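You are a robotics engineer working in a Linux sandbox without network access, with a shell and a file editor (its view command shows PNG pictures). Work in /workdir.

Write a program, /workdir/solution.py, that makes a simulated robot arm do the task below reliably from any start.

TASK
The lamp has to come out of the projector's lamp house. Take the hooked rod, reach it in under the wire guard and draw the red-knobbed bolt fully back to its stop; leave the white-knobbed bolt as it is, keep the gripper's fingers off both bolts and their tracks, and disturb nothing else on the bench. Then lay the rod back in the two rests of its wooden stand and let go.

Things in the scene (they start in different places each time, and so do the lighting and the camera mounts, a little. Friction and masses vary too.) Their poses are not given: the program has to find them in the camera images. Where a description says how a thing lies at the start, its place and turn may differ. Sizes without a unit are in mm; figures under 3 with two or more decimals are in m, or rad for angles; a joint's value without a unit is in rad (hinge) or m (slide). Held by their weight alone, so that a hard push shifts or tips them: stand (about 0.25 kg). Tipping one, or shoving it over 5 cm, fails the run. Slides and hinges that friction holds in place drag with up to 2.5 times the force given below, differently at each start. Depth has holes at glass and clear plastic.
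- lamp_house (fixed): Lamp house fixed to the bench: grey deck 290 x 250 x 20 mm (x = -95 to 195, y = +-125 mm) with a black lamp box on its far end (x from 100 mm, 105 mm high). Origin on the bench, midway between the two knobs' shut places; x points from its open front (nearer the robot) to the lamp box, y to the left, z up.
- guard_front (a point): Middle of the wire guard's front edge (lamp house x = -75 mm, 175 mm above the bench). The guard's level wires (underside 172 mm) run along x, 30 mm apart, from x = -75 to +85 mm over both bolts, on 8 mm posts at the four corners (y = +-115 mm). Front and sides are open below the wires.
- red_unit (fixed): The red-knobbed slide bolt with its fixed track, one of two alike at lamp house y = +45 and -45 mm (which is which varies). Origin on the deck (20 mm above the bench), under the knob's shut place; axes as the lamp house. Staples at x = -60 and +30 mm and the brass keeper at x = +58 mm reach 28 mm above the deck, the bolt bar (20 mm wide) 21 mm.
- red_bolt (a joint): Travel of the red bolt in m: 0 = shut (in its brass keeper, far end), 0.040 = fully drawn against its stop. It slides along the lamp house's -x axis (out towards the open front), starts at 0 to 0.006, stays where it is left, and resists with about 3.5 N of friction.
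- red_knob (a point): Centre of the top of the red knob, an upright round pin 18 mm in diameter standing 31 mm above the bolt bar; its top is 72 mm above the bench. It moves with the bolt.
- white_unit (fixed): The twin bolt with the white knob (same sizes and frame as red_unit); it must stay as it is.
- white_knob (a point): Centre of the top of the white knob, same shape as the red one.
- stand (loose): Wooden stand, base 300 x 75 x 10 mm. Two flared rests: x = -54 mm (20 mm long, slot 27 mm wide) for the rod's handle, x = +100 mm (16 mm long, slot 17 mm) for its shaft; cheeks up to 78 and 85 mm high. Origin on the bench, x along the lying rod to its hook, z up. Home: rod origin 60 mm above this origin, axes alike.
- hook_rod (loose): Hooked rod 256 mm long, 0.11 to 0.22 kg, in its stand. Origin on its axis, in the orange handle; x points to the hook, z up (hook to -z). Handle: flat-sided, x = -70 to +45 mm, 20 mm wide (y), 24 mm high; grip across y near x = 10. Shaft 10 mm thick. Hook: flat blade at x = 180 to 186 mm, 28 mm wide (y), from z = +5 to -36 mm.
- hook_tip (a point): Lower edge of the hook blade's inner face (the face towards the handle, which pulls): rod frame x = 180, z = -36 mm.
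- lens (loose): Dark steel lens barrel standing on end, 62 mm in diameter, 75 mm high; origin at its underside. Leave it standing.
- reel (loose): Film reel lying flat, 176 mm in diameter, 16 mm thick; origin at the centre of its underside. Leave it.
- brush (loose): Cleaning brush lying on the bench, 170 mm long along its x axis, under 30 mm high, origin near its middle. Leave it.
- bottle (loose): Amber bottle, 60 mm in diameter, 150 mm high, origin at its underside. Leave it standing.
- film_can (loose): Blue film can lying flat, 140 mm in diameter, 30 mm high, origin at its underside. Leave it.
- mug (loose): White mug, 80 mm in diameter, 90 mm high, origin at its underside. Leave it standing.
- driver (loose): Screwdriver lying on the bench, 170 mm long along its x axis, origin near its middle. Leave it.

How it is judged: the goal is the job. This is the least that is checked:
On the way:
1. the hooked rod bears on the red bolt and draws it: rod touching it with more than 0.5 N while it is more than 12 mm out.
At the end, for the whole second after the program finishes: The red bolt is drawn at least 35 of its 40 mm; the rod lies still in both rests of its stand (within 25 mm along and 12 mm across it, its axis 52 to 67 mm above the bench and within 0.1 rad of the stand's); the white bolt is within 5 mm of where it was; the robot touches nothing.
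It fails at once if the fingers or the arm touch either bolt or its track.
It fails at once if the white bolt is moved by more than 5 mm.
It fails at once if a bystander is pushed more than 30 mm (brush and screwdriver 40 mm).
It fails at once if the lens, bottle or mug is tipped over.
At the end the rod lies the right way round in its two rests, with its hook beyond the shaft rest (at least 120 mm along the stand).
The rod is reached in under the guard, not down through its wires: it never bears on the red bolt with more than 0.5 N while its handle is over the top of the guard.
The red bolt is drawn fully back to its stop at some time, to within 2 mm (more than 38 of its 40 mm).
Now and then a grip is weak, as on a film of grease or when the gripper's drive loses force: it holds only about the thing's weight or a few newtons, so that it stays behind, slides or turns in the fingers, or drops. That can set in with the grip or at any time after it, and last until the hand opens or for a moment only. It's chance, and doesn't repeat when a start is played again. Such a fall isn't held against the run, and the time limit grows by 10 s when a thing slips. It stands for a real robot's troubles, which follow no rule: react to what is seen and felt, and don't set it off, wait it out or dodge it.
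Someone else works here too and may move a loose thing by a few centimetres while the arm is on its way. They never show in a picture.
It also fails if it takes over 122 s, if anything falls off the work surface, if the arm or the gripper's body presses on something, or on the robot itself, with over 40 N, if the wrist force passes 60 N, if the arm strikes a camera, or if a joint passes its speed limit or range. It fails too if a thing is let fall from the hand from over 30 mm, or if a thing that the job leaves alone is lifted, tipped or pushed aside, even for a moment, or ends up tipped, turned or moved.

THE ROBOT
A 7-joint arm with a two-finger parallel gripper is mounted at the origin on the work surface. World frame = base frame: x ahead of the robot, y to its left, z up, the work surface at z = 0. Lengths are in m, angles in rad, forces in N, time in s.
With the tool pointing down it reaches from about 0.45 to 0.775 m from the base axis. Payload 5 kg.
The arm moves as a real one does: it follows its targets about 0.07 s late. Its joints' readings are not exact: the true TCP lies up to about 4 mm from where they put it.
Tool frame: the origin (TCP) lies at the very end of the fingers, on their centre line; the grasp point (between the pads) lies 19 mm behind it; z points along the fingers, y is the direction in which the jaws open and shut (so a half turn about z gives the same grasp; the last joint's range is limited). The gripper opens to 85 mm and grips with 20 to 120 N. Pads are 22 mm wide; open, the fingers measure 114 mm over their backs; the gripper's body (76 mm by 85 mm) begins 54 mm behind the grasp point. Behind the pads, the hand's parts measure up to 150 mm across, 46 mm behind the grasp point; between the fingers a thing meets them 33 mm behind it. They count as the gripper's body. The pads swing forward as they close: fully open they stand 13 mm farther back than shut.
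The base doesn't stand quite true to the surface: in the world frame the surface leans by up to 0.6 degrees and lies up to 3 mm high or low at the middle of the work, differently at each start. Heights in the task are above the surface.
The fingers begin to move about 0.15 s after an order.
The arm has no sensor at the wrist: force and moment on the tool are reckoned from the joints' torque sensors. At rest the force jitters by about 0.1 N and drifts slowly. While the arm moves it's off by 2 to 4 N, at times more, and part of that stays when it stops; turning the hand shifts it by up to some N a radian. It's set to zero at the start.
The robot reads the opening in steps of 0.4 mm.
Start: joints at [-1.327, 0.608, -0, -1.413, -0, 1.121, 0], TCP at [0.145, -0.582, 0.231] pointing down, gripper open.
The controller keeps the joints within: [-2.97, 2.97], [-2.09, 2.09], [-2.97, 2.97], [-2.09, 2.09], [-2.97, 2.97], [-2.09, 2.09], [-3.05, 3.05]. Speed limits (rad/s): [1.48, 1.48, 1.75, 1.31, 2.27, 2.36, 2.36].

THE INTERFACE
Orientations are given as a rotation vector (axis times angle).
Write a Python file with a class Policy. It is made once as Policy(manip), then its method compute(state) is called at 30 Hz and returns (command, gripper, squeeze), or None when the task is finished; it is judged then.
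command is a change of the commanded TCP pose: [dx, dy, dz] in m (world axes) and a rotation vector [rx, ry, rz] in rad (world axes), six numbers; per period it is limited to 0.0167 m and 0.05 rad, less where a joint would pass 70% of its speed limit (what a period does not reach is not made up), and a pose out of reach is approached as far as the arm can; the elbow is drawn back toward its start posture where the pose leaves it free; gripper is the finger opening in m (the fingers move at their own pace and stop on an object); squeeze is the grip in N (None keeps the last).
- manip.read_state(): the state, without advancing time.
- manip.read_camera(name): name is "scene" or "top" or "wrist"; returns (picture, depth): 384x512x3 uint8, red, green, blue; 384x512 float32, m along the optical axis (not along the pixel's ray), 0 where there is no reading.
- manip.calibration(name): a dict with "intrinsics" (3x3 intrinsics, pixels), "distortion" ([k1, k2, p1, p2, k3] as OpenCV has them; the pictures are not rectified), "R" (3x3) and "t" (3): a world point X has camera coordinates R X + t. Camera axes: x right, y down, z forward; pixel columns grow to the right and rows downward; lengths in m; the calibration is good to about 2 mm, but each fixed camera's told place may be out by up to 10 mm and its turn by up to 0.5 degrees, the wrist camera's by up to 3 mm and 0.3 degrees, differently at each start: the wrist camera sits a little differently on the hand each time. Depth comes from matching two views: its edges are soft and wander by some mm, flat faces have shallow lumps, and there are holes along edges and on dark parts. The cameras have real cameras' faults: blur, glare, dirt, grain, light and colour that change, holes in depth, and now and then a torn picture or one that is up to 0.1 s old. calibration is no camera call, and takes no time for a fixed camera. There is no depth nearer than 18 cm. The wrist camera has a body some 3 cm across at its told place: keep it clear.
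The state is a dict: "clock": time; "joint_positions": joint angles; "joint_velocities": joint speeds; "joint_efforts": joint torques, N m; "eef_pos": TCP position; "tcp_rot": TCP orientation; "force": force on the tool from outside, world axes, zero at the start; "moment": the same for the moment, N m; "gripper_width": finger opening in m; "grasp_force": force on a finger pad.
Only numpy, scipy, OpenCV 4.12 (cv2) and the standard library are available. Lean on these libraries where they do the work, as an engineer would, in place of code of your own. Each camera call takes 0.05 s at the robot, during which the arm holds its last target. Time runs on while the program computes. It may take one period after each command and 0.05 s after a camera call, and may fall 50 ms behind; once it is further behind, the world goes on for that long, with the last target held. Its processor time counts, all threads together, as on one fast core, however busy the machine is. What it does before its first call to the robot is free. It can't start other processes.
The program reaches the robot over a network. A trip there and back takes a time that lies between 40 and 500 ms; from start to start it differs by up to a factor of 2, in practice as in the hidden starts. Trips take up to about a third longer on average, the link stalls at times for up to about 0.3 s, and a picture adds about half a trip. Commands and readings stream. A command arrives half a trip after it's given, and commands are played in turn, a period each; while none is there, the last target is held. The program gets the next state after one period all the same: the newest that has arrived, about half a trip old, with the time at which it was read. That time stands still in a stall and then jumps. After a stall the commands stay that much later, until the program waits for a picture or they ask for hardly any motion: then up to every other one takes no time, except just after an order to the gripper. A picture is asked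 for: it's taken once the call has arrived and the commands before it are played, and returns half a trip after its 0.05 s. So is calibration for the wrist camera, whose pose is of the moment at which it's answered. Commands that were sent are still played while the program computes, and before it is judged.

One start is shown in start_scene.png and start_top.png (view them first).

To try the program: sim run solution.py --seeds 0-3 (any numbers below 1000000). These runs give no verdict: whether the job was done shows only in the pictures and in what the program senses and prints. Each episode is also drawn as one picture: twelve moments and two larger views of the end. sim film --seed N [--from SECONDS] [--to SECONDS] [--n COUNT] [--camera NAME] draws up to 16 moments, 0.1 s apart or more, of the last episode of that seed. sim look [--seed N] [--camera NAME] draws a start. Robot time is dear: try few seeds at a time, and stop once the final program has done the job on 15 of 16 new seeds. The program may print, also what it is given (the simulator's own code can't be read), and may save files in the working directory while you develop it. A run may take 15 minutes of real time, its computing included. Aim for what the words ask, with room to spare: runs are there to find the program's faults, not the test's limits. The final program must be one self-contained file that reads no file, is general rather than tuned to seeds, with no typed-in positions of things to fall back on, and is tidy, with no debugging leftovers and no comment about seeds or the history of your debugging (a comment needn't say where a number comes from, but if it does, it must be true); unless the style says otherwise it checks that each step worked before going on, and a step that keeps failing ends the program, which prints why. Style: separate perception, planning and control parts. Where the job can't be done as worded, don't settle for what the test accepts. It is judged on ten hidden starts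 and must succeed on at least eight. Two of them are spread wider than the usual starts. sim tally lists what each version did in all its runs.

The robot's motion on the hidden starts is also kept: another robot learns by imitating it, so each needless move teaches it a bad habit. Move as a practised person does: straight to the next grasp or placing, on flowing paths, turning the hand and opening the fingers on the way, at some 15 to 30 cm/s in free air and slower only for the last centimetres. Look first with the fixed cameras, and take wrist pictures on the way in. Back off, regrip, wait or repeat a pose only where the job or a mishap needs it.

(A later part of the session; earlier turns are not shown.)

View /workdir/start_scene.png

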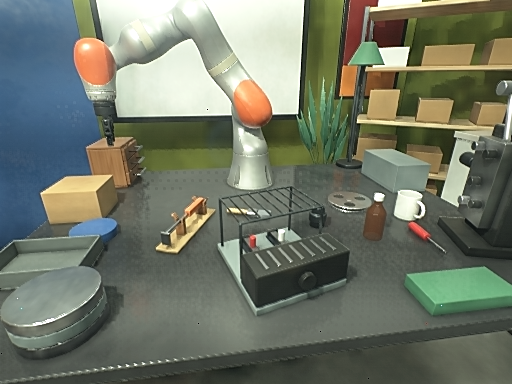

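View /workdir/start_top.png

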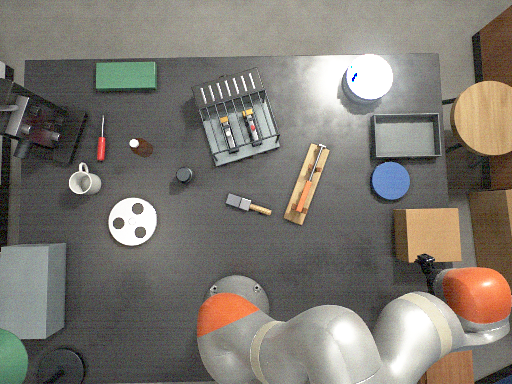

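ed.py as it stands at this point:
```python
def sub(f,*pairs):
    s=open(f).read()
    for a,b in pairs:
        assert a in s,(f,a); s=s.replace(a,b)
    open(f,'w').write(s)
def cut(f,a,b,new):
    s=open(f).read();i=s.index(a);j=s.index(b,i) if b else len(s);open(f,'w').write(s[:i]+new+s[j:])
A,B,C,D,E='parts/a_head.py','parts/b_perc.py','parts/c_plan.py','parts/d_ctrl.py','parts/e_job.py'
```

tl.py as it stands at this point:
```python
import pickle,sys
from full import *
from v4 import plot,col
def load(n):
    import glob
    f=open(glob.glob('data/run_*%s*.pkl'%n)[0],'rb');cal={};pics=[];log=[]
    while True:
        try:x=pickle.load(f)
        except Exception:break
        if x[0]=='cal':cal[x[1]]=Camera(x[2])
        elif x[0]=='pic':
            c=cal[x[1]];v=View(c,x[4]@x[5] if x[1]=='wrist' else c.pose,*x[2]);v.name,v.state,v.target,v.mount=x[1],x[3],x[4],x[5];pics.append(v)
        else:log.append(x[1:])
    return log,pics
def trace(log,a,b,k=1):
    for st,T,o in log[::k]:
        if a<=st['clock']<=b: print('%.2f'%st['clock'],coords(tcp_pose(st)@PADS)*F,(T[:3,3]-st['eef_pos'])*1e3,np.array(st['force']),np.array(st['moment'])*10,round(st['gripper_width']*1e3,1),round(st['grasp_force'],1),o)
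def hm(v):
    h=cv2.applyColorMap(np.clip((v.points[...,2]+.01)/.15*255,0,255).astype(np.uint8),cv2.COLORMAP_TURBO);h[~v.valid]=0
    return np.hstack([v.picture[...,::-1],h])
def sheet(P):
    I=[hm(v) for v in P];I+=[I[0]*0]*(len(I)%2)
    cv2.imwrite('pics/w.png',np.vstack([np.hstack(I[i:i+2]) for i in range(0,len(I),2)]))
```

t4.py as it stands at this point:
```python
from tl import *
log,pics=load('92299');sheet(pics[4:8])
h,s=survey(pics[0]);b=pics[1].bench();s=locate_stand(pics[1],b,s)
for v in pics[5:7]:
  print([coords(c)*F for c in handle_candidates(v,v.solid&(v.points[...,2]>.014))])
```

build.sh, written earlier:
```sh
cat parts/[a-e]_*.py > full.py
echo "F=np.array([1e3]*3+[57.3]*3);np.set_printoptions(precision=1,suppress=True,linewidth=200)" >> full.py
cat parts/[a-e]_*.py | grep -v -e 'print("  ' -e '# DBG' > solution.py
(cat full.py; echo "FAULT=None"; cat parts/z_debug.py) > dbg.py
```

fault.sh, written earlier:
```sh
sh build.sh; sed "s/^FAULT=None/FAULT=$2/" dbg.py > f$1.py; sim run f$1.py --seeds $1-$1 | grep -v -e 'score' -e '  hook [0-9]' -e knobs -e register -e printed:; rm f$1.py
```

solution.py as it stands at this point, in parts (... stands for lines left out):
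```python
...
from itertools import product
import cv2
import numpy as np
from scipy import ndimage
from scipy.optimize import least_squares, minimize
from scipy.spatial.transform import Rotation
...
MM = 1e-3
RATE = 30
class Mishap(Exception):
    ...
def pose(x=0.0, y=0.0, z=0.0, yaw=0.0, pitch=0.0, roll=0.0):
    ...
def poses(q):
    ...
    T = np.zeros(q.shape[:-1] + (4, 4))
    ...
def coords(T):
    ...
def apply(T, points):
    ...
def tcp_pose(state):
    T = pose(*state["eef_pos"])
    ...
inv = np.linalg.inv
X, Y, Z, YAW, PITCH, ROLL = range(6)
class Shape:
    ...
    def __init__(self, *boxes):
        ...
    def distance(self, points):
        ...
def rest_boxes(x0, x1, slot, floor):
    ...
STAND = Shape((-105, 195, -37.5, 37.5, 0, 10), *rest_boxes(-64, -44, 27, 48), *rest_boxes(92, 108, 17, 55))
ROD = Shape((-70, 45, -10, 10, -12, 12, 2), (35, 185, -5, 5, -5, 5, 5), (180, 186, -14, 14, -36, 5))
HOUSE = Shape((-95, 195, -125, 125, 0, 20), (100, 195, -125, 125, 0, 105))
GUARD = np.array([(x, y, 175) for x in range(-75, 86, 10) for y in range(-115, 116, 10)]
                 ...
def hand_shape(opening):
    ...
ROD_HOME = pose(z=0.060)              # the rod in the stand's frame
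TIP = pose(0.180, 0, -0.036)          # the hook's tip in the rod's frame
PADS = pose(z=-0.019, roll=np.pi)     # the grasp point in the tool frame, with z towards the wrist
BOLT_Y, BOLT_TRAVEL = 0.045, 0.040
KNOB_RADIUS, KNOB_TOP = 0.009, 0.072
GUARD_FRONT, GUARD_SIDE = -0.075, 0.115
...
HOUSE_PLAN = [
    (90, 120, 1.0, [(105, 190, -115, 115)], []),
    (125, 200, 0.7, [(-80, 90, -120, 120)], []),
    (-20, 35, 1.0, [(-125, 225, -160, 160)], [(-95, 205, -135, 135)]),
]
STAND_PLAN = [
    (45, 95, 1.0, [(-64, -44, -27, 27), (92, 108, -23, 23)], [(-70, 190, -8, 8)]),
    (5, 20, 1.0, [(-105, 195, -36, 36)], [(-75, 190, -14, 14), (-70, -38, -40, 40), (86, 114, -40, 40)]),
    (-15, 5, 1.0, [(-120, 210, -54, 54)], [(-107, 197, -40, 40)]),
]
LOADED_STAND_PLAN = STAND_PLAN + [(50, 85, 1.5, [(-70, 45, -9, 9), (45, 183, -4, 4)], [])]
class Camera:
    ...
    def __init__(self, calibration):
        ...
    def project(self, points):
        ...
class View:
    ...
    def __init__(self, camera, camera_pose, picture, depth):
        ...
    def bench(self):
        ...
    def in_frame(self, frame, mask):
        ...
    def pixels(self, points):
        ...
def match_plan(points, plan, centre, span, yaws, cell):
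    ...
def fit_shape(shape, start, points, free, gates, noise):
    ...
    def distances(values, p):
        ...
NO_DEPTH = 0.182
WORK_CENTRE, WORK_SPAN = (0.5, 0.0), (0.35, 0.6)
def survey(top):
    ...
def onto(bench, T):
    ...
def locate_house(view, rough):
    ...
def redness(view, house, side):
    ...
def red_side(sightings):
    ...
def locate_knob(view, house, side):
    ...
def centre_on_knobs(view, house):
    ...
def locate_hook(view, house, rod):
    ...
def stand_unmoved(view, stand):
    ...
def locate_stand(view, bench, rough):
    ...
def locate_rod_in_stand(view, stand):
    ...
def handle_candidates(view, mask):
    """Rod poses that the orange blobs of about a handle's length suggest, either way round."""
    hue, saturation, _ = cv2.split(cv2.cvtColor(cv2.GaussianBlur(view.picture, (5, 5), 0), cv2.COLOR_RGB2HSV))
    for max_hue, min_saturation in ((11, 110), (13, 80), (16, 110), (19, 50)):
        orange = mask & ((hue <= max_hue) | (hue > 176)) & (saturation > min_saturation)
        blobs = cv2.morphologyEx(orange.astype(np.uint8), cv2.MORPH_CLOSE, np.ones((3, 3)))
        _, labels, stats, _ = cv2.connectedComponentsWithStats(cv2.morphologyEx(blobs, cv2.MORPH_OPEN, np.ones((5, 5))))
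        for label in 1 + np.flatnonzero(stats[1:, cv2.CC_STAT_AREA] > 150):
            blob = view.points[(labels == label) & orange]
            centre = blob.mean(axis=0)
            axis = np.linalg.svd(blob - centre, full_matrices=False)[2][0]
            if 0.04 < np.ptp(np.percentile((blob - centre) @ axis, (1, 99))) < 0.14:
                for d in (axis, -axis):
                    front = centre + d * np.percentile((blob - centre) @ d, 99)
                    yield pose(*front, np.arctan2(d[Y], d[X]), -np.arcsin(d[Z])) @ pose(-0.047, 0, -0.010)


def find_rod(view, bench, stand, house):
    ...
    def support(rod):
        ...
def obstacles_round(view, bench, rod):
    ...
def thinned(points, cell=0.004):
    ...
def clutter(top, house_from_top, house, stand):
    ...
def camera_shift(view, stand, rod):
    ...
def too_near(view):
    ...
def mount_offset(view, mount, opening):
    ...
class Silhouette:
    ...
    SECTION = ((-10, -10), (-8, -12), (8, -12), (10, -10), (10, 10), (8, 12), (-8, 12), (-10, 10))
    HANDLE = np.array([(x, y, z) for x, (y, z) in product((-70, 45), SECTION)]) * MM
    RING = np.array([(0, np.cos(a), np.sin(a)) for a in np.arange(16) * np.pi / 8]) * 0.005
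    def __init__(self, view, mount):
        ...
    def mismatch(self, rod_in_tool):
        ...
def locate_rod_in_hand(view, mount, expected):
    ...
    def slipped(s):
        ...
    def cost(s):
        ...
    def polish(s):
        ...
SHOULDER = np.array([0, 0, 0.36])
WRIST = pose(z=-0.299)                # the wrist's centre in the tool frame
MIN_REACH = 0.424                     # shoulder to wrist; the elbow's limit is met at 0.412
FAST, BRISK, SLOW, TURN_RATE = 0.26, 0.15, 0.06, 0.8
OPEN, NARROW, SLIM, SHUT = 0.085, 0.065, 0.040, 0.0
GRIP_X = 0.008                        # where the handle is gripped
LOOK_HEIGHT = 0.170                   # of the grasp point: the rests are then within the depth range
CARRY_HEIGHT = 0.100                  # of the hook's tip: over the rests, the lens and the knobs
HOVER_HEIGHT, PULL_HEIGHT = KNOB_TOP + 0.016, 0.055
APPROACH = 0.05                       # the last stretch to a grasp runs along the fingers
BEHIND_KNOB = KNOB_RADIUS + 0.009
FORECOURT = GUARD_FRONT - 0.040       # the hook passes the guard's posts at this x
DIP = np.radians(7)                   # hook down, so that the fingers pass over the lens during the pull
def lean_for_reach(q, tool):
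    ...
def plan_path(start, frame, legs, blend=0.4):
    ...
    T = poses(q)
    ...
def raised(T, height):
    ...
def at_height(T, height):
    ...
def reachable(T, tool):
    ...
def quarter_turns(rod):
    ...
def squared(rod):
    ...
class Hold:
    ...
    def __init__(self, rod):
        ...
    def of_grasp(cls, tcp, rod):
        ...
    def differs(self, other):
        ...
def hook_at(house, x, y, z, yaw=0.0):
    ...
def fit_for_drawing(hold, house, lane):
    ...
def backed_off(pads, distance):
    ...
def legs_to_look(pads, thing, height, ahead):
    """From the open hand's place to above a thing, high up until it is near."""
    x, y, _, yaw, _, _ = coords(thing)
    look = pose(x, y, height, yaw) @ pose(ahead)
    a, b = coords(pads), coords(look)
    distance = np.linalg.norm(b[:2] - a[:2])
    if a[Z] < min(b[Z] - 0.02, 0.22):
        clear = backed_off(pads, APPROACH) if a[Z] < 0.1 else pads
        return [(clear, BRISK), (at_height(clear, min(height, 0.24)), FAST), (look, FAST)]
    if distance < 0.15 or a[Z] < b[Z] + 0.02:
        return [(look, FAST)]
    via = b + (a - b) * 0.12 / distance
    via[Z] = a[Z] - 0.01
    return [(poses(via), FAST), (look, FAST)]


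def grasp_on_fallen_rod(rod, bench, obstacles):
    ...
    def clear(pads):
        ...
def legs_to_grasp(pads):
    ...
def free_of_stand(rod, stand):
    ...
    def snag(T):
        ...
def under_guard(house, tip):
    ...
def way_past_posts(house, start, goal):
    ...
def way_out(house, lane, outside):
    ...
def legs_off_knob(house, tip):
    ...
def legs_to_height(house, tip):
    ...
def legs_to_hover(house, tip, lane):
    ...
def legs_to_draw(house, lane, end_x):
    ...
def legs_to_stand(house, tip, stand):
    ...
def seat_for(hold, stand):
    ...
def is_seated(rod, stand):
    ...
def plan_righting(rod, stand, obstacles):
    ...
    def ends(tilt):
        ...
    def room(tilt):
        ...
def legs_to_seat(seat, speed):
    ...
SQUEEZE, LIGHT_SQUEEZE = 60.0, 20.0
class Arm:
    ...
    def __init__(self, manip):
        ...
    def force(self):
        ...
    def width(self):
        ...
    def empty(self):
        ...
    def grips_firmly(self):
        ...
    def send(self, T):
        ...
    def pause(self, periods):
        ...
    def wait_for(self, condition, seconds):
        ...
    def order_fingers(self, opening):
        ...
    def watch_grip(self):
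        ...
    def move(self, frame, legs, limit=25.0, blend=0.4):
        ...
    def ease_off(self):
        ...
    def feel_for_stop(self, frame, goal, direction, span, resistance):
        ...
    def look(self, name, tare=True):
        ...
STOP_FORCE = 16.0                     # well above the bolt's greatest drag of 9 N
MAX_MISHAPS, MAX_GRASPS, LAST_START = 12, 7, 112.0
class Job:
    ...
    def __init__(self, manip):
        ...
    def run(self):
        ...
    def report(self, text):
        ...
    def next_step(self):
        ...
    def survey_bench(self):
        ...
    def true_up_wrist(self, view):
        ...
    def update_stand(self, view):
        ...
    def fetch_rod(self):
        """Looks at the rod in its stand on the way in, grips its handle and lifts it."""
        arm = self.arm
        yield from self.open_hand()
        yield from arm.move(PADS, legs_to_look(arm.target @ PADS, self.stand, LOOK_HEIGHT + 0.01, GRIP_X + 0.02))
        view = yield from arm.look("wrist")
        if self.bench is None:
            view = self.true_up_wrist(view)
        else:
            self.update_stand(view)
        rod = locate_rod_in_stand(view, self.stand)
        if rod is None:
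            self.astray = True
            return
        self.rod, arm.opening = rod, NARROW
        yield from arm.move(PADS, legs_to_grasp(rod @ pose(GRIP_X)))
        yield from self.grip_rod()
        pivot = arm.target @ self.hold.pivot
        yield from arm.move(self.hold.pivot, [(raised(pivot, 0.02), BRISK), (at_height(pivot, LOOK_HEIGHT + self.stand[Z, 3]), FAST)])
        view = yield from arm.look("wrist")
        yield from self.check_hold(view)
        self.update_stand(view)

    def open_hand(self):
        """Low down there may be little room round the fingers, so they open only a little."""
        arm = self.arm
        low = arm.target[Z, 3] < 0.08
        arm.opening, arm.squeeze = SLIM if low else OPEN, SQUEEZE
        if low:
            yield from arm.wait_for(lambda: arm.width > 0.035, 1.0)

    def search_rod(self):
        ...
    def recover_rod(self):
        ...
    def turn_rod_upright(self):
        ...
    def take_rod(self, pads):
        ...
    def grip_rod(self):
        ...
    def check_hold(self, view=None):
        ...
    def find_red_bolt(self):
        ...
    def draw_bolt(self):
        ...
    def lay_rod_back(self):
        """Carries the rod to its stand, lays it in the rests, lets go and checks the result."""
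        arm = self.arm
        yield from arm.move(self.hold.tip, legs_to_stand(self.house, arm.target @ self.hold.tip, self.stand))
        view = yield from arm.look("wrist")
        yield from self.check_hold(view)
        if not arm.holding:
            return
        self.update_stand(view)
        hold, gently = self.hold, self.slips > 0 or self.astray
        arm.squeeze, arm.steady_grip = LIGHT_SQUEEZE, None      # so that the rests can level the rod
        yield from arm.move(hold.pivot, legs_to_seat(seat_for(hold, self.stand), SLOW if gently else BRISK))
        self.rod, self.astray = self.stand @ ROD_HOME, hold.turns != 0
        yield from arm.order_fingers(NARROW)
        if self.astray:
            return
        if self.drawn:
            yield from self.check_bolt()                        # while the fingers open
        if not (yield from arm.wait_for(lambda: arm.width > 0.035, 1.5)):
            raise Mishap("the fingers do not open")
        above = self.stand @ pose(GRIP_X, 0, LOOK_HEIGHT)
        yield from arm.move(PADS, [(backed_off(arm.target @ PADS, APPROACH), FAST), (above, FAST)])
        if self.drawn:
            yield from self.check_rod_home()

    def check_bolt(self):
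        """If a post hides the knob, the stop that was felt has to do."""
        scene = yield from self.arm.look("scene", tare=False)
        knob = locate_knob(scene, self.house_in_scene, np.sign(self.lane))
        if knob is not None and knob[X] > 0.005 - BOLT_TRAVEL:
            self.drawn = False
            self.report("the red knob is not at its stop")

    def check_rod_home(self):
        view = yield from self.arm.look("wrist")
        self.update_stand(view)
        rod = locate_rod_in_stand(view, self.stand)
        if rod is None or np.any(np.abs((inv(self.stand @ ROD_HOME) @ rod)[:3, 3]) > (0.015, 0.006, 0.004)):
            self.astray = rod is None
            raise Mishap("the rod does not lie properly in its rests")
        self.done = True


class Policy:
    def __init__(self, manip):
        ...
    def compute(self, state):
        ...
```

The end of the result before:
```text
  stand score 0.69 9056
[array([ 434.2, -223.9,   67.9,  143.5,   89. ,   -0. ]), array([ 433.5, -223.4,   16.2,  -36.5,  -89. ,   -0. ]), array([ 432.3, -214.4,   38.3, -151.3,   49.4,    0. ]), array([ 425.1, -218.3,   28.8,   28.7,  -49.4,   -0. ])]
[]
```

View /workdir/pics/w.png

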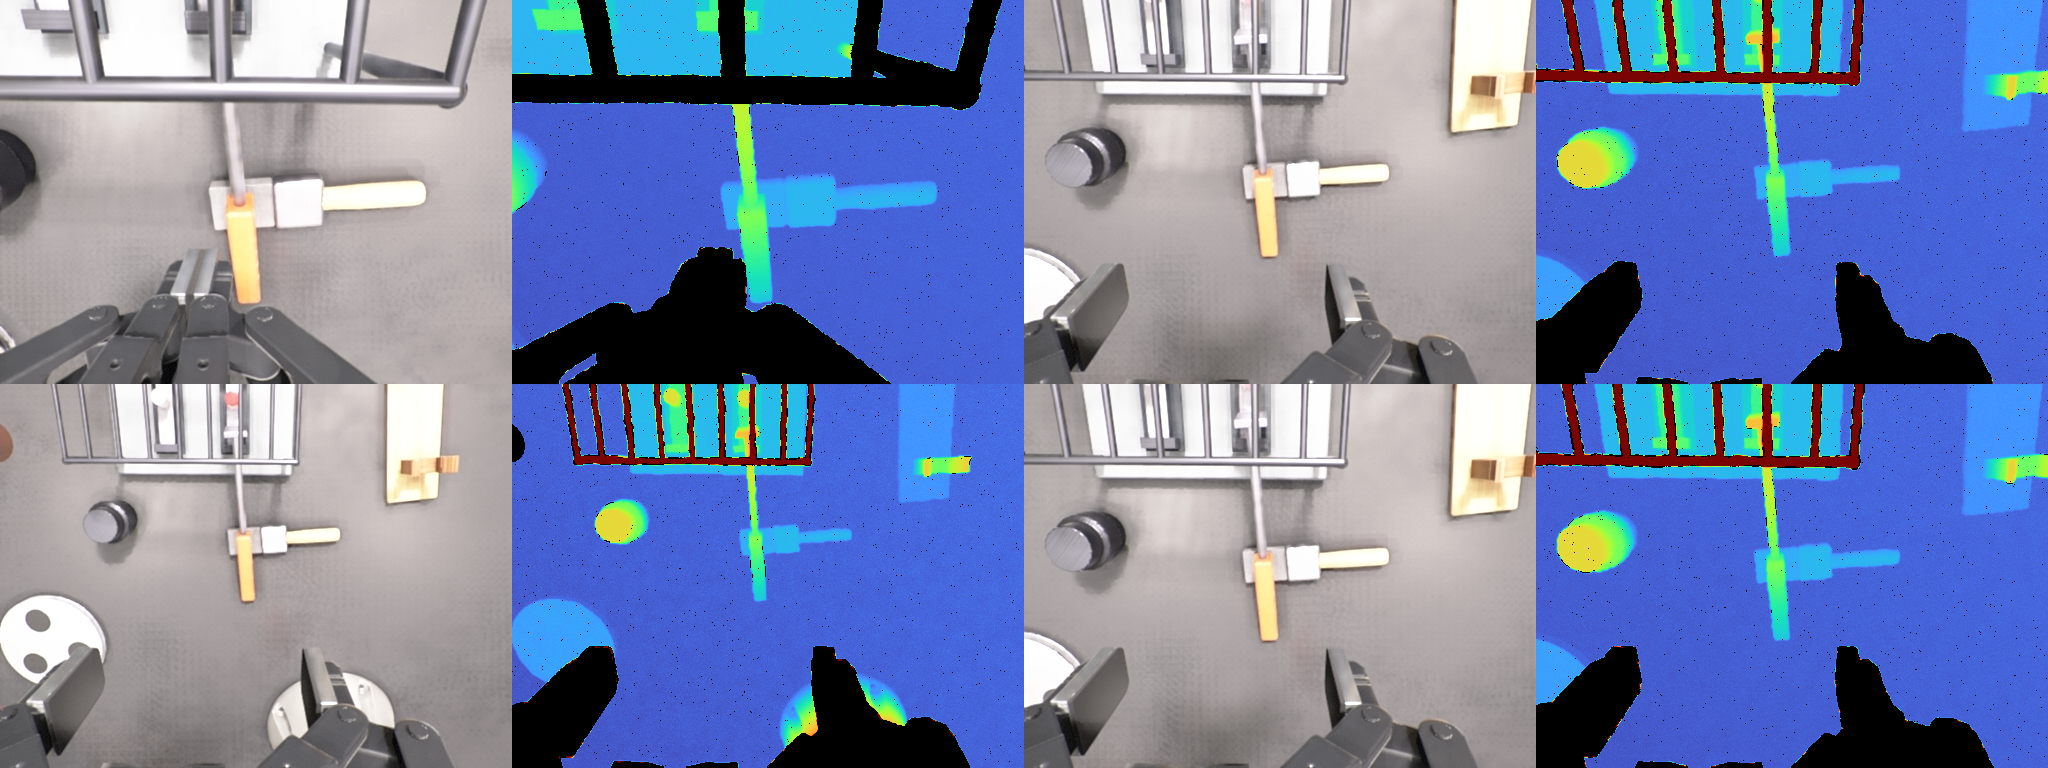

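```bash
cd /workdir; python3 - <<'E'
from ed import *
sub(B,("((11, 110), (13, 80), (16, 110), (19, 50))","((11, 110), (13, 80), (16, 110), (19, 50), (25, 130), (32, 95), (32, 45))"),
("orange blobs of about a handle's length suggest, either way round.\"\"\"","orange blobs of about a handle's length suggest, either way round.\n\n    Several colour bands are tried: the wooden things are nearly orange, and glare turns orange to yellow.\n    \"\"\""))
cut(E,'        if self.astray:\n            return\n        if self.drawn:','    def check_bolt','''        if self.drawn:
            yield from self.check_bolt()                        # while the fingers open

''')
cut(E,'    def check_rod_home','class Policy','\n')
sub(E,('''        """Looks at the rod in its stand on the way in, grips its handle and lifts it."""''','''        """Looks at the rod in its stand and, unless the job is finished, grips its handle and lifts it."""'''),
('''        self.rod, arm.opening = rod, NARROW
''','''        if self.drawn and np.all(np.abs((inv(self.stand) @ rod)[:2, 3]) < (0.015, 0.006)):
            self.done = True
            return
        self.rod, arm.opening = rod, NARROW
'''),("fetch_rod","visit_stand"),
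('''        arm.opening, arm.squeeze = SLIM if low else OPEN, SQUEEZE
        if low:
            yield from arm.wait_for(lambda: arm.width > 0.035, 1.0)''','''        arm.opening, arm.squeeze = max(arm.opening, SLIM) if low else OPEN, SQUEEZE
        if low and not (yield from arm.wait_for(lambda: arm.width > 0.035, 1.5)):
            raise Mishap("the fingers do not open")'''),("lets go and checks the result","and lets go"),("rests, and lets","rests and lets"))
sub(C,("[(clear, BRISK), (at_height(clear, min(height, 0.24)), FAST), (look, FAST)]","[(clear, 0.2), (at_height(clear, min(height - 0.03, 0.24)), FAST), (look, FAST)]"))
E
sh build.sh; sh fault.sh 23 "('y>-60',.03,10)";  sh fault.sh 24 "('y>-200',.0199,900)"; sh fault.sh 25 "('z<60 and x<0 and abs(y)<60',.0199,900)";  sh fault.sh 26 "('sz>62',.0199,60)"
```

```text
seed 23: ran (54.08 s, 1.41 s of it while the program computed)
  peaks (forces smoothed over 0.04 s; joint_speed as a share of its limit): {'wrist_N': 18.4, 'joint_speed': 0.69}
    data/run_9801397748.pkl
      stand [ 478.  -250.7    8.8  -13.4   -0.3   -0.3]
      rod 5482 5494 [ 2.7  0.5 59.7 -0.4  0.   0. ]
      grip 0.019062000000000003 58.3821576833725 6.3667
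      in hand [-1.1 -0.4 -1.  -0.4] 0.044 0.064
      house [601.8  18.3   7.5 -19.8  -0.3  -0.3] from top [ 2.9  1.8  4.2  1.4 -0.  -0.1] -0.045
      gap 34 126
      gap 27 93
    FAULT ('y>-60', 0.03, 10) 9.9333
     10.6 s: the grip faltered
      rolls [1814.2 1838.  1798.1 1947.3] 4107 47 50
      found [ 389.    75.5   30.1  -28.8  -10.4 -101.8] [-219.5  -18.4   23.7   -9.1  -10.  -101.5] [-162.2  296.5   23.7  -15.4  -10.  -101.5]
      grasp [ 9.   0.  14.   0.9  4.1  0. ]
      grip 0.022239000000000002 59.456507563591 15.5083
      in hand [-2.9 -5.7  0.6  0. ] 0.044 0.17
     17.2 s: the rod has shifted in the fingers
      hold 0.01226010908678239 0.01944760143437882 -0.0635142566870952
     18.7 s: the grip faltered
      in hand [ 0.4  0.8 -0.5 -0.2] 0.045 0.048
      in hand [0.5 0.9 0.4 0. ] 0.047 0.05
      stand moved [-1.1  0.7  0.   0.4  0.   0. ]
      rolls [2184.6 2325.5 2236.7 2434.3] 3004 53 53
      found [ 479.9 -248.1   67.3  -14.7   -0.9  -91. ] [ -24.2 -292.2   58.5    5.1   -0.6  -90.7] [  2.7   1.9  58.5  -1.7  -0.6 -90.7]
      tilt [-30.4  60.4] 0.03
      grip 0.007766 58.54456543922424 28.6167
      rod 5356 5367 [ 2.7  3.2 59.1  0.1  0.   0. ]
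      grip 0.019062000000000003 58.35814833641052 37.4083
      in hand [-0.6  0.2  0.1 -0.3] 0.049 0.064
      gap 34 126
      gap 27 93
      hook error [ 0.3 -0.5 -2.9] [-156.3  -45.   145.7   -0.     7.     0. ] 42.55
      stop 16.8 -2.0 45.7083
      in hand [-0.3  0.3 -0.8 -0.5] 0.049 0.065
      knob [-39.5 -45. ]
      rod 5438 5448 [-0.3  0.7 59.  -0.3  0.   0. ]
     52.6 s: the red bolt is drawn and the rod is back in its stand
    q4 -2.057
seed 23 drawn, picture: /workdir/pics/film_36_23.png
1 run
seed 24: ran (35.9 s, 0.83 s of it while the program computed)
  peaks (forces smoothed over 0.04 s; joint_speed as a share of its limit): {'wrist_N': 7.19, 'joint_speed': 0.4}
    data/run_9856003627.pkl
      stand [ 368.6 -261.5   -0.7  -19.6   -0.5    0.7]
      rod 5032 5043 [-3.9  0.2 59.7  0.   0.   0. ]
      grip 0.019062000000000003 58.422197699546814 6.6333
      in hand [-0.9  0.4  0.4 -0.4] 0.047 0.082
      house [633.  -40.5   4.3 -21.3  -0.4   0.7] from top [17.1 -9.4  3.2 -0.1 -0.5  0. ] -0.045
      gap 34 126
      gap 27 93
    FAULT ('y>-200', 0.0199, 900) 9.0667
      9.8 s: the grip faltered
      in hand [-1.1 -0.4 -0.4 -0.4] 0.043 0.075
      in hand [-1.1  0.2 -0.2 -0.5] 0.041 0.079
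      rod 5022 5029 [-0.2  1.3 59.7 -0.3  0.   0. ]
      grip 0.020121 3.048059530556202 19.1917
     19.2 s: the fingers get no firm grip on the rod
      rod 5068 5079 [-0.3  2.6 59.7 -0.5  0.   0. ]
      grip 0.020121 2.936062216758728 24.2
     24.2 s: the fingers get no firm grip on the rod
      rod 5091 5100 [-0.3  4.  59.7 -0.9  0.   0. ]
      grip 0.020121 3.998672068119049 29.125
     29.1 s: the fingers get no firm grip on the rod
      rod 5049 5056 [ 0.2  5.3 59.7 -0.9  0.   0. ]
      grip 0.020121 3.5050366446375847 34.1167
     34.1 s: the fingers get no firm grip on the rod
     34.1 s: giving up, as the fingers get no firm grip on the rod
    q4 -2.056
seed 24 drawn, picture: /workdir/pics/film_37_24.png
1 run
seed 25: ran (45.54 s, 2.14 s of it while the program computed)
  peaks (forces smoothed over 0.04 s; joint_speed as a share of its limit): {'wrist_N': 8.56, 'joint_speed': 0.7}
    data/run_9886763984.pkl
      stand [ 481.  -217.4    4.2  -22.3    0.    -0. ]
      rod 5261 5269 [-1.2  0.4 59.6 -0.2  0.   0. ]
      grip 0.019062000000000003 58.353259563446045 6.2667
      in hand [-0.9  0.4  0.1 -0.2] 0.045 0.054
      house [604.9 -25.1   4.1  11.8   0.    0. ] from top [ 8.8 18.7 12.7 -9.1 -0.7  0.1] -0.045
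      gap 34 126
      gap 27 93
      8.6 s: the grip faltered
      in hand [-1.8 -6.   6.9  0.5] 0.045 0.368
      9.5 s: the rod has shifted in the fingers
      hold 0.009051262615647286 0.0061438829194585065 0.12093199189312442
      gap 34 132
      gap 34 99
      hook error [ 0.7  0.1 -3.6] [-156.3  -45.   145.7   -0.     7.     0. ] 11.8083
    FAULT ('z<60 and x<0 and abs(y)<60', 0.0199, 900) 12.3583
     13.0 s: the grip faltered
      in hand [ 1.9 -4.3 18.6  0.7] 0.06 0.569
     14.4 s: the rod has shifted in the fingers
      hold 0.005502561296463532 0.00920376063703954 0.44599792584281106
      in hand [-2.8 -3.1 21.4  0.5] 0.088 1.091
     17.2 s: the rod has shifted in the fingers
      hold 0.0051391859207788855 0.013367079491642836 0.8195194686955429
      stand moved [65.7  9.7  0.  -8.6  0.   0. ]
      resync [-1.3  0.   1.5  0.   1.  -0. ]
      stand moved [98.9  0.5  0.  -1.7  0.   0. ]
      rod 1363 4916 [ 3.  -3.9 57.7 -1.3  0.   0. ]
      rolls [2075.1 1925.5 2017.8 1930. ] 2564 53 53
      found [ 548.6 -233.    63.4  -30.9   -2.6    0.2] [ -97.6 -192.    59.2  -42.7   -2.6    0.2] [-96.5  -1.4  59.2   1.6  -2.6   0.2]
      grasp [ 8. -0. 10. -0.  0. -0.]
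      grip 0.020121 2.958533763885498 26.2083
     26.2 s: the fingers get no firm grip on the rod
      resync [-3.9  0.1  2.1 -0.   0.1  0. ]
      rolls [2038.8 1887.4 1988.6 1896.7] 2530 53 53
      found [ 549.  -231.8   63.8  -30.7    0.    -0.1] [ -96.9 -190.9   59.7  -42.4    0.    -0.1] [-96.7  -0.2  59.7   1.9   0.   -0.1]
      grasp [ 8. -0.  8. -0.  0.  0.]
      grip 0.020121 2.514684274792671 32.175
     32.2 s: the fingers get no firm grip on the rod
      resync [-2.1 -0.   1.5 -0.  -0.  -0. ]
      rolls [2073.7 1917.8 2022.9 1925.9] 2562 51 52
      found [ 549.5 -231.    63.8  -30.1    0.     0.5] [ -96.3 -190.2   59.6  -41.8    0.     0.5] [-96.7   0.7  59.6   2.5   0.    0.5]
      grasp [ 8.  0. 12. -0.  0.  0.]
      grip 0.020121 5.486991852521896 37.975
     38.0 s: the fingers get no firm grip on the rod
      resync [-1.8  0.   1.1  0.  -0.   0. ]
      rolls [2098.7 1941.  2043.4 1938.8] 2590 52 52
      found [ 550.1 -230.3   63.9  -30.2    0.     1.4] [ -95.6 -189.7   59.7  -41.9   -0.     1.4] [-96.6   1.6  59.7   2.4  -0.    1.4]
      grasp [ 8.  0. 12.  0.  0.  0.]
      grip 0.020121 7.039145976305008 43.9
     43.9 s: the fingers get no firm grip on the rod
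     43.9 s: giving up, as the fingers get no firm grip on the rod
    q4 -2.057
seed 25 drawn, picture: /workdir/pics/film_38_25.png
1 run
seed 26: ran (27.52 s, 0.61 s of it while the program computed)
  peaks (forces smoothed over 0.04 s; joint_speed as a share of its limit): {'wrist_N': 21.48, 'joint_speed': 0.5}
    data/run_9932207528.pkl
      stand [ 428.  -213.8    0.9  -21.2   -0.    -0.1]
      rod 5091 5103 [ 4.7  0.7 59.9 -0.1  0.   0. ]
      grip 0.019062000000000003 58.45086336135864 5.6917
    FAULT ('sz>62', 0.0199, 60) 5.8
      in hand [-1.   0.1  0.3 -0.5] 0.041 0.099
      house [664.6  36.5   0.6   6.8  -0.   -0.1] from top [ 5.9 -6.8  8.2  0.5 -0.2 -0.2] 0.045
      in hand [-1.1 -0.1  0.5 -0.5] 0.046 0.106
      rod 5227 5232 [-0.2  1.4 59.9 -0.5  0.   0. ]
      grip 0.019062000000000003 58.317142724990845 13.1583
      in hand [-0.9 -0.8  0.2 -0.5] 0.045 0.125
      gap 34 126
      gap 27 93
      hook error [-3.3  0.6 -3.3] [-156.3   45.   145.7   -0.     7.     0. ] 17.4583
      stop 16.2 -2.0 20.05
      in hand [-0.8 -0.1  0.5 -0.5] 0.044 0.116
      knob [-40.9  44.7]
      rod 5178 5190 [-0.1  1.  59.8 -0.3  0.   0. ]
     26.1 s: the red bolt is drawn and the rod is back in its stand
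    q4 -2.026
seed 26 drawn, picture: /workdir/pics/film_39_26.png
1 run
```

```bash
cd /workdir; cat > t4.py <<'E'
from tl import *
log,pics=load('63984');print([(p.name,p.state['clock']) for p in pics]);sheet([pics[i] for i in(6,7,8,9,10,11)]);trace(log,14,21,5)
L=np.array([1.48, 1.48, 1.75, 1.31, 2.27, 2.36, 2.36])
for n in('63984','97748','95798','13425'):
  log=load(n)[0];v=np.array([abs(s['joint_velocities'])/L for s,_,_ in log]);print((v.max(0)*100).round(),[log[i][0]['clock'] for i in v.argmax(0)])
E
python3 t4.py; sim film --seed 25 --from 14 --to 21 --n 12
```

View /workdir/pics/w.png

```text
[('top', 0.8333), ('wrist', 4.1), ('scene', 6.1167), ('wrist', 7.925), ('wrist', 9.4833), ('scene', 11.8083), ('wrist', 14.4333), ('wrist', 17.1917), ('wrist', 21.3833), ('wrist', 23.1), ('wrist', 29.05), ('wrist', 34.925), ('wrist', 40.8083)]
14.62 [ 431.4 -107.4  160.9   11.8    0.1    0. ] [2.5 0.5 1.5] [-2.1  2.  -1.1] [-2.5 -3.1 -1.3] 19.8 4.4 0.0
14.76 [ 431.4 -107.4  160.9   11.8    0.1    0. ] [ 6.6  1.3 14.7] [-2.2  1.9 -1.2] [-2.5 -3.1 -1.2] 19.8 4.4 0.0
14.93 [ 431.5 -107.3  160.9   11.8    0.1    0. ] [ 6.2  1.1 38.6] [-2.7  1.8 -1.2] [-2.8 -3.  -1.4] 19.8 4.4 0.0
15.10 [ 433.9 -106.8  162.7   11.8    0.1    0. ] [-13.4  -7.2  50.2] [-1.5  1.4 -2.9] [-2.6 -1.5 -0.8] 19.8 4.3 0.0
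15.28 [ 437.9 -106.   177.2   11.8    0.1    0. ] [-46.6 -33.3  36.6] [-0.1  1.6 -2.1] [-2.7 -0.8 -0.2] 19.8 4.4 0.0
15.41 [ 438.1 -106.   192.8   11.8    0.1    0. ] [-60.5 -64.   22.1] [-0.2 -0.  -1.8] [-0.2 -1.  -0.7] 19.8 4.4 0.0
15.62 [ 421.  -113.9  212.5   11.8   -1.2   -0. ] [-39.9 -74.7   1.5] [0.4 1.4 0.2] [-0.6 -2.  -0.6] 19.8 4.4 0.0
15.77 [ 393.6 -135.5  213.7   11.7   -2.4    0. ] [  8.7 -63.6  -4.3] [-3.4  1.4 -0.8] [-1.3  0.8 -0.6] 19.8 4.4 0.0
15.94 [ 377.4 -167.9  214.8    9.2   -2.8    0. ] [ 51.8 -39.4 -11.3] [-1.   1.6 -1.2] [-5.1  1.6 -0.1] 19.8 4.4 0.0
16.11 [ 379.2 -187.4  214.     2.8   -4.8   -0. ] [ 78.4 -27.3 -17.3] [-2.1  1.1 -0.7] [-3.8  1.4 -1.1] 19.8 4.4 0.0
16.27 [ 397.  -197.6  209.7   -3.1   -8.8   -0. ] [ 86.1 -23.1 -20.4] [-2.2 -0.3 -0.4] [-1.2  1.  -1.5] 19.8 4.5 0.0
16.45 [ 424.8 -206.2  203.1   -9.7  -13.9   -0. ] [ 64.8 -15.8 -16.4] [-1.5  0.4 -1.3] [-0.5  3.2 -1.1] 19.8 4.7 0.0
16.62 [ 452.3 -212.8  195.8  -15.6  -18.8   -0. ] [36.  -8.3 -9.7] [-2.   0.2  1.2] [ 0.4  5.8 -0.7] 19.8 4.7 0.0
17.46 [ 486.6 -219.6  185.4  -22.3  -24.8   -0. ] [ 9.4 -2.9 -8. ] [-1.7  0.3 -1. ] [ 2.7  6.5 -0.2] 19.8 4.7 0.0
17.70 [ 486.6 -219.6  185.3  -22.3  -24.8   -0. ] [ 38.2 -11.4 -33.3] [-1.6  0.1 -1.1] [ 2.9  6.4 -0.4] 19.8 4.7 0.0
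17.83 [ 487.1 -219.8  184.9  -22.3  -24.8   -0. ] [ 62.  -18.4 -56.6] [-2.6  0.   0.2] [ 3.1  7.2 -0.1] 19.8 4.8 0.0
18.02 [ 502.  -224.2  172.4  -24.3  -23.7    0. ] [ 51.8 -15.1 -56.3] [-3.8  0.7  3.3] [ 2.  10.  -0.2] 19.8 4.8 0.0
18.20 [ 534.1 -233.1  145.2  -28.2  -21.5    0. ] [ 20.4  -6.1 -38.9] [-1.9  2.2  3.8] [ 4.   7.7 -0.6] 19.8 5.3 0.0
18.37 [ 553.3 -238.4  124.7  -30.6  -20.2   -0. ] [  1.8  -0.7 -28.2] [0.1 0.  0.8] [ 1.   3.  -0.7] 19.8 4.1 0.0
18.53 [ 555.  -239.1  113.7  -30.9  -20.    -0. ] [  0.1  -0.  -27.1] [-2.2 -0.8  1.8] [2.8 4.5 0. ] 19.8 4.0 0.0
18.71 [ 555.1 -239.1  103.3  -30.9  -20.    -0. ] [  0.   -0.  -24.4] [-0.3  0.4  0.1] [ 1.8  5.9 -0.1] 19.8 3.9 0.0
18.83 [ 555.1 -239.    95.8  -30.9  -20.    -0. ] [  0.   -0.1 -18.2] [-1.3 -0.2  0.7] [2.7 5.  0. ] 19.8 3.8 0.0
19.02 [ 555.  -239.1   84.3  -30.9  -20.    -0. ] [ 0.1 -0.  -6.8] [-0.5 -0.2  0.4] [2.5 6.1 0.3] 19.8 3.7 0.065
19.19 [ 554.9 -239.    78.1  -30.9  -20.    -0. ] [ 0.2 -0.1 -0.6] [-1.4  0.6  2.2] [ 0.9  6.7 -0.7] 19.8 3.6 0.065
19.37 [ 555.1 -239.1   77.6  -30.9  -20.    -0. ] [ 0.  0. -0.] [-2.1  0.1  5.3] [ 0.7  5.5 -0.6] 19.8 4.0 0.065
19.50 [ 555.1 -239.1   77.6  -30.9  -20.    -0. ] [-0. -0. -0.] [-1.3 -0.   3.9] [ 0.5  4.9 -0.4] 30.7 0.0 0.065
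19.68 [ 555.1 -239.1   77.6  -30.9  -20.    -0. ] [-1.7  1.   5.5] [-1.2 -0.1  3.7] [ 0.5  4.7 -0.4] 56.8 0.0 0.065
19.82 [ 555.1 -239.1   77.5  -30.9  -20.    -0. ] [-9.5  5.7 31.7] [-1.2  0.3  3.9] [ 0.5  4.7 -0.4] 65.0 0.0 0.065
19.99 [ 555.1 -239.1   77.6  -30.9  -20.    -0. ] [-13.2   7.9  64.4] [-1.1  0.   3.6] [ 0.5  4.7 -0.5] 65.0 0.0 0.065
20.20 [ 551.5 -237.    88.5  -30.9  -20.    -0. ] [-2.8  1.7 71.3] [ 0.6 -0.2 -1.1] [ 1.6  4.1 -0.1] 65.0 0.0 0.065
20.32 [ 545.8 -233.5  108.2  -30.9  -20.    -0. ] [11.8 -7.1 62.5] [-1.5 -0.1  0.3] [ 2.1  2.7 -0.3] 65.0 0.0 0.065
20.52 [ 543.2 -231.8  146.1  -30.9  -18.2   -0. ] [ 20.6 -12.5  32.1] [-1.8  2.3  2.4] [ 0.3  4.7 -0.9] 65.0 0.0 0.065
20.61 [ 547.7 -234.5  156.6  -30.9  -15.    -0. ] [ 17.6 -10.7  22.8] [-2.3  0.6  2. ] [ 0.8  1.2 -0.9] 65.0 0.0 0.065
[31. 48. 21. 70. 13. 57. 31.] [15.7, 18.1333, 18.0583, 20.775, 16.1917, 20.6083, 10.2333]
[54. 41. 31. 47. 33. 30. 69.] [18.3333, 33.8333, 29.8583, 33.8333, 18.3333, 47.0417, 14.0083]
[50. 34. 30. 67. 28. 30. 32.] [39.4167, 32.225, 36.1167, 29.3583, 31.2167, 24.6, 39.4167]
[61. 35. 15. 50. 22. 33. 44.] [10.6333, 22.5833, 10.7667, 16.6917, 10.675, 17.0417, 10.6333]
picture: /workdir/pics/part_2_25.png
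```

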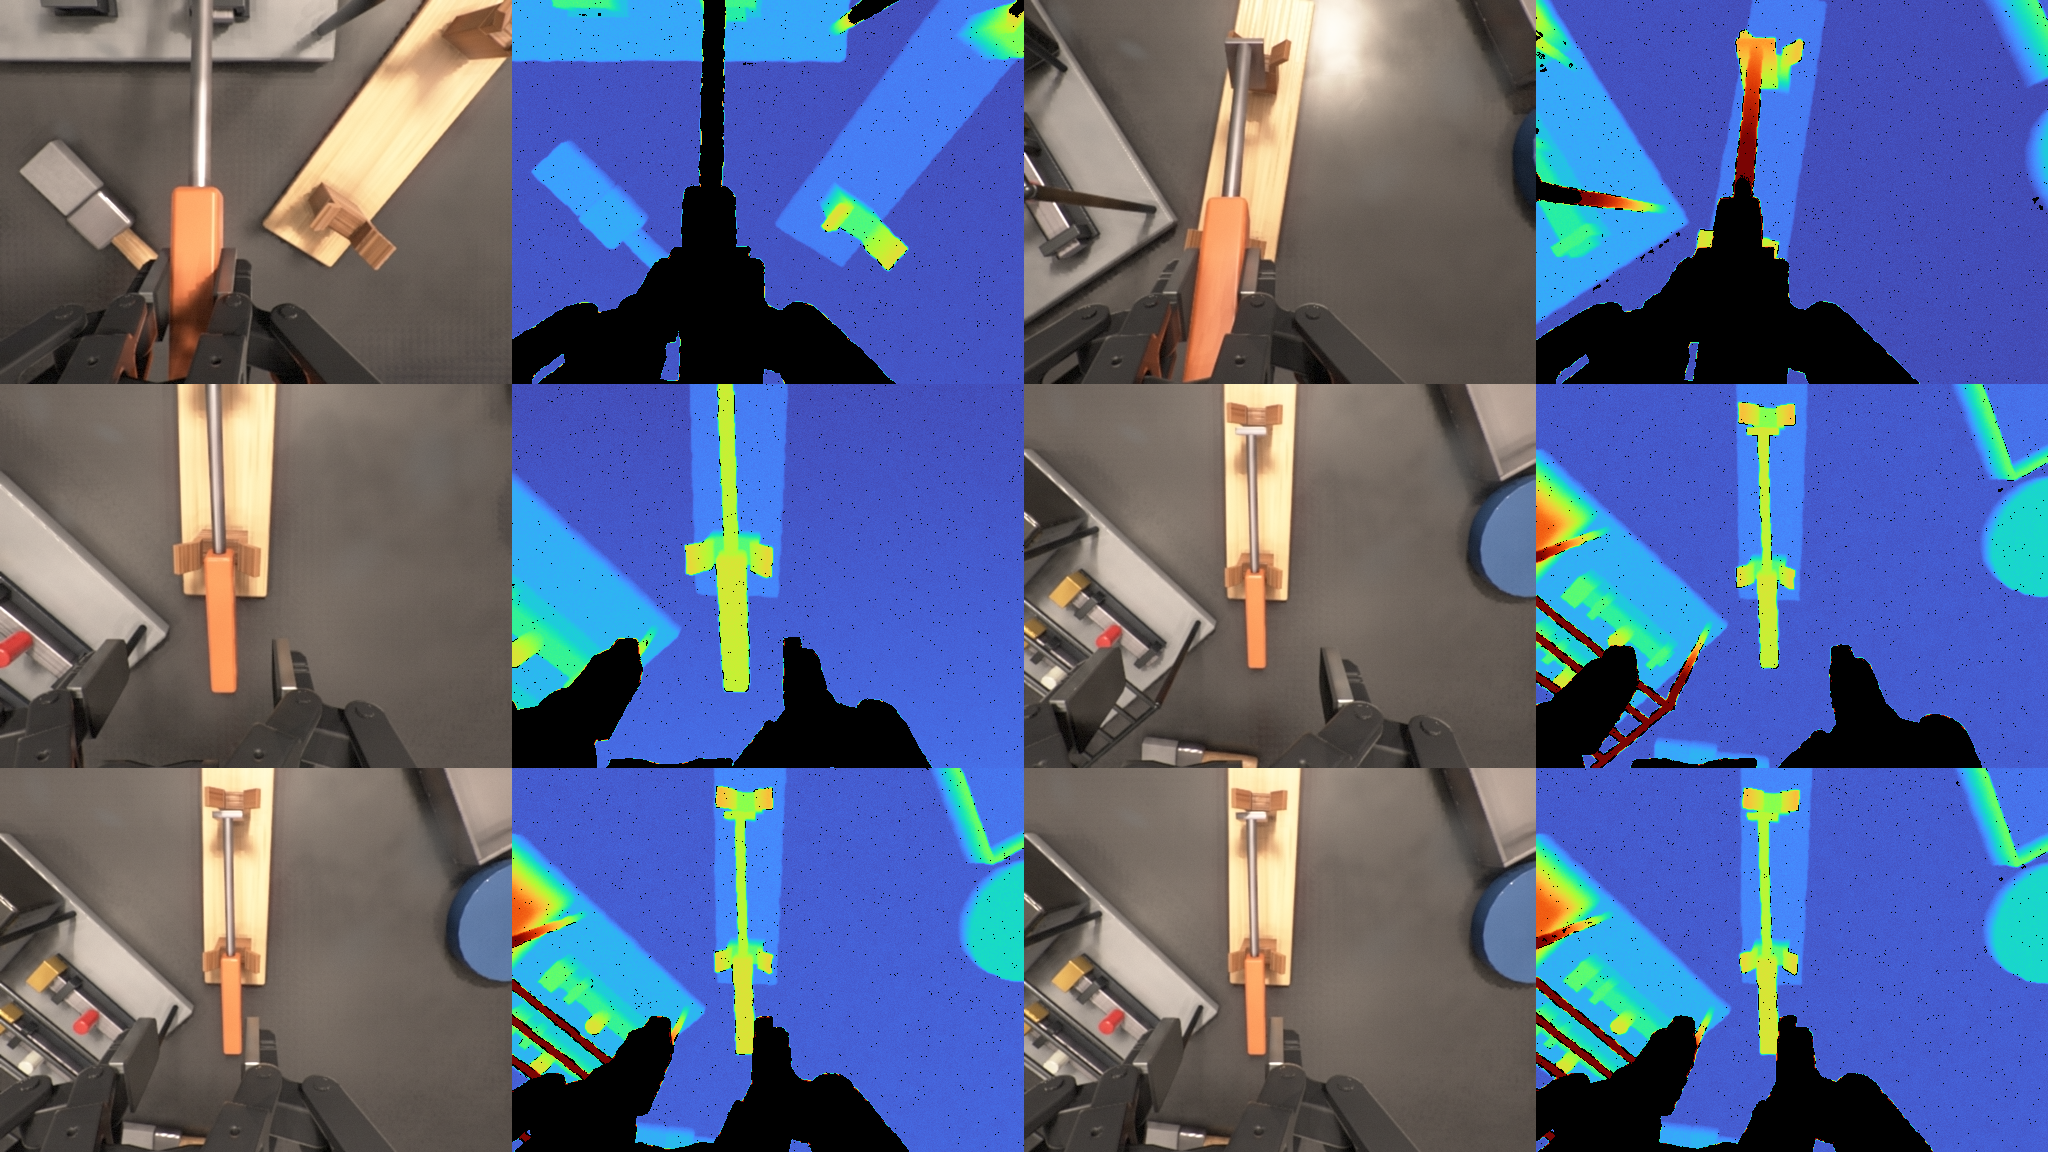

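View /workdir/pics/part_2_25.png

```bash
cd /workdir; sim film --seed 25 --from 14.6 --to 17 --n 12 --camera wrist
```

View /workdir/pics/part_3_25.png

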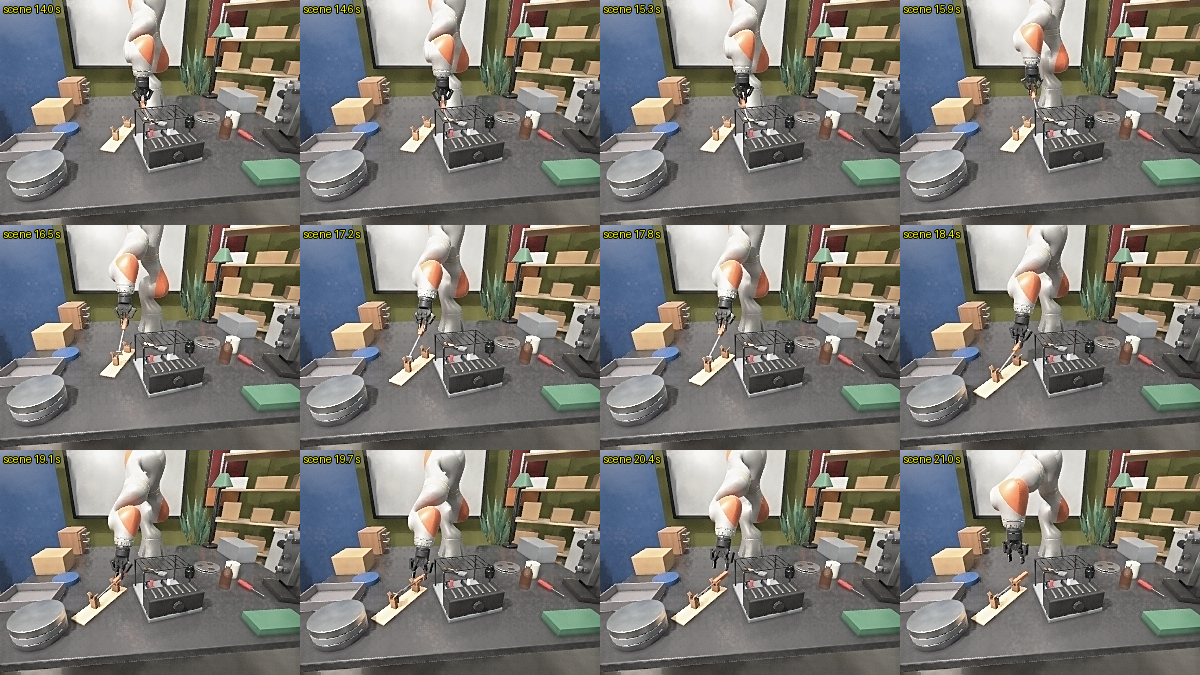

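```text
picture: /workdir/pics/part_3_25.png
```

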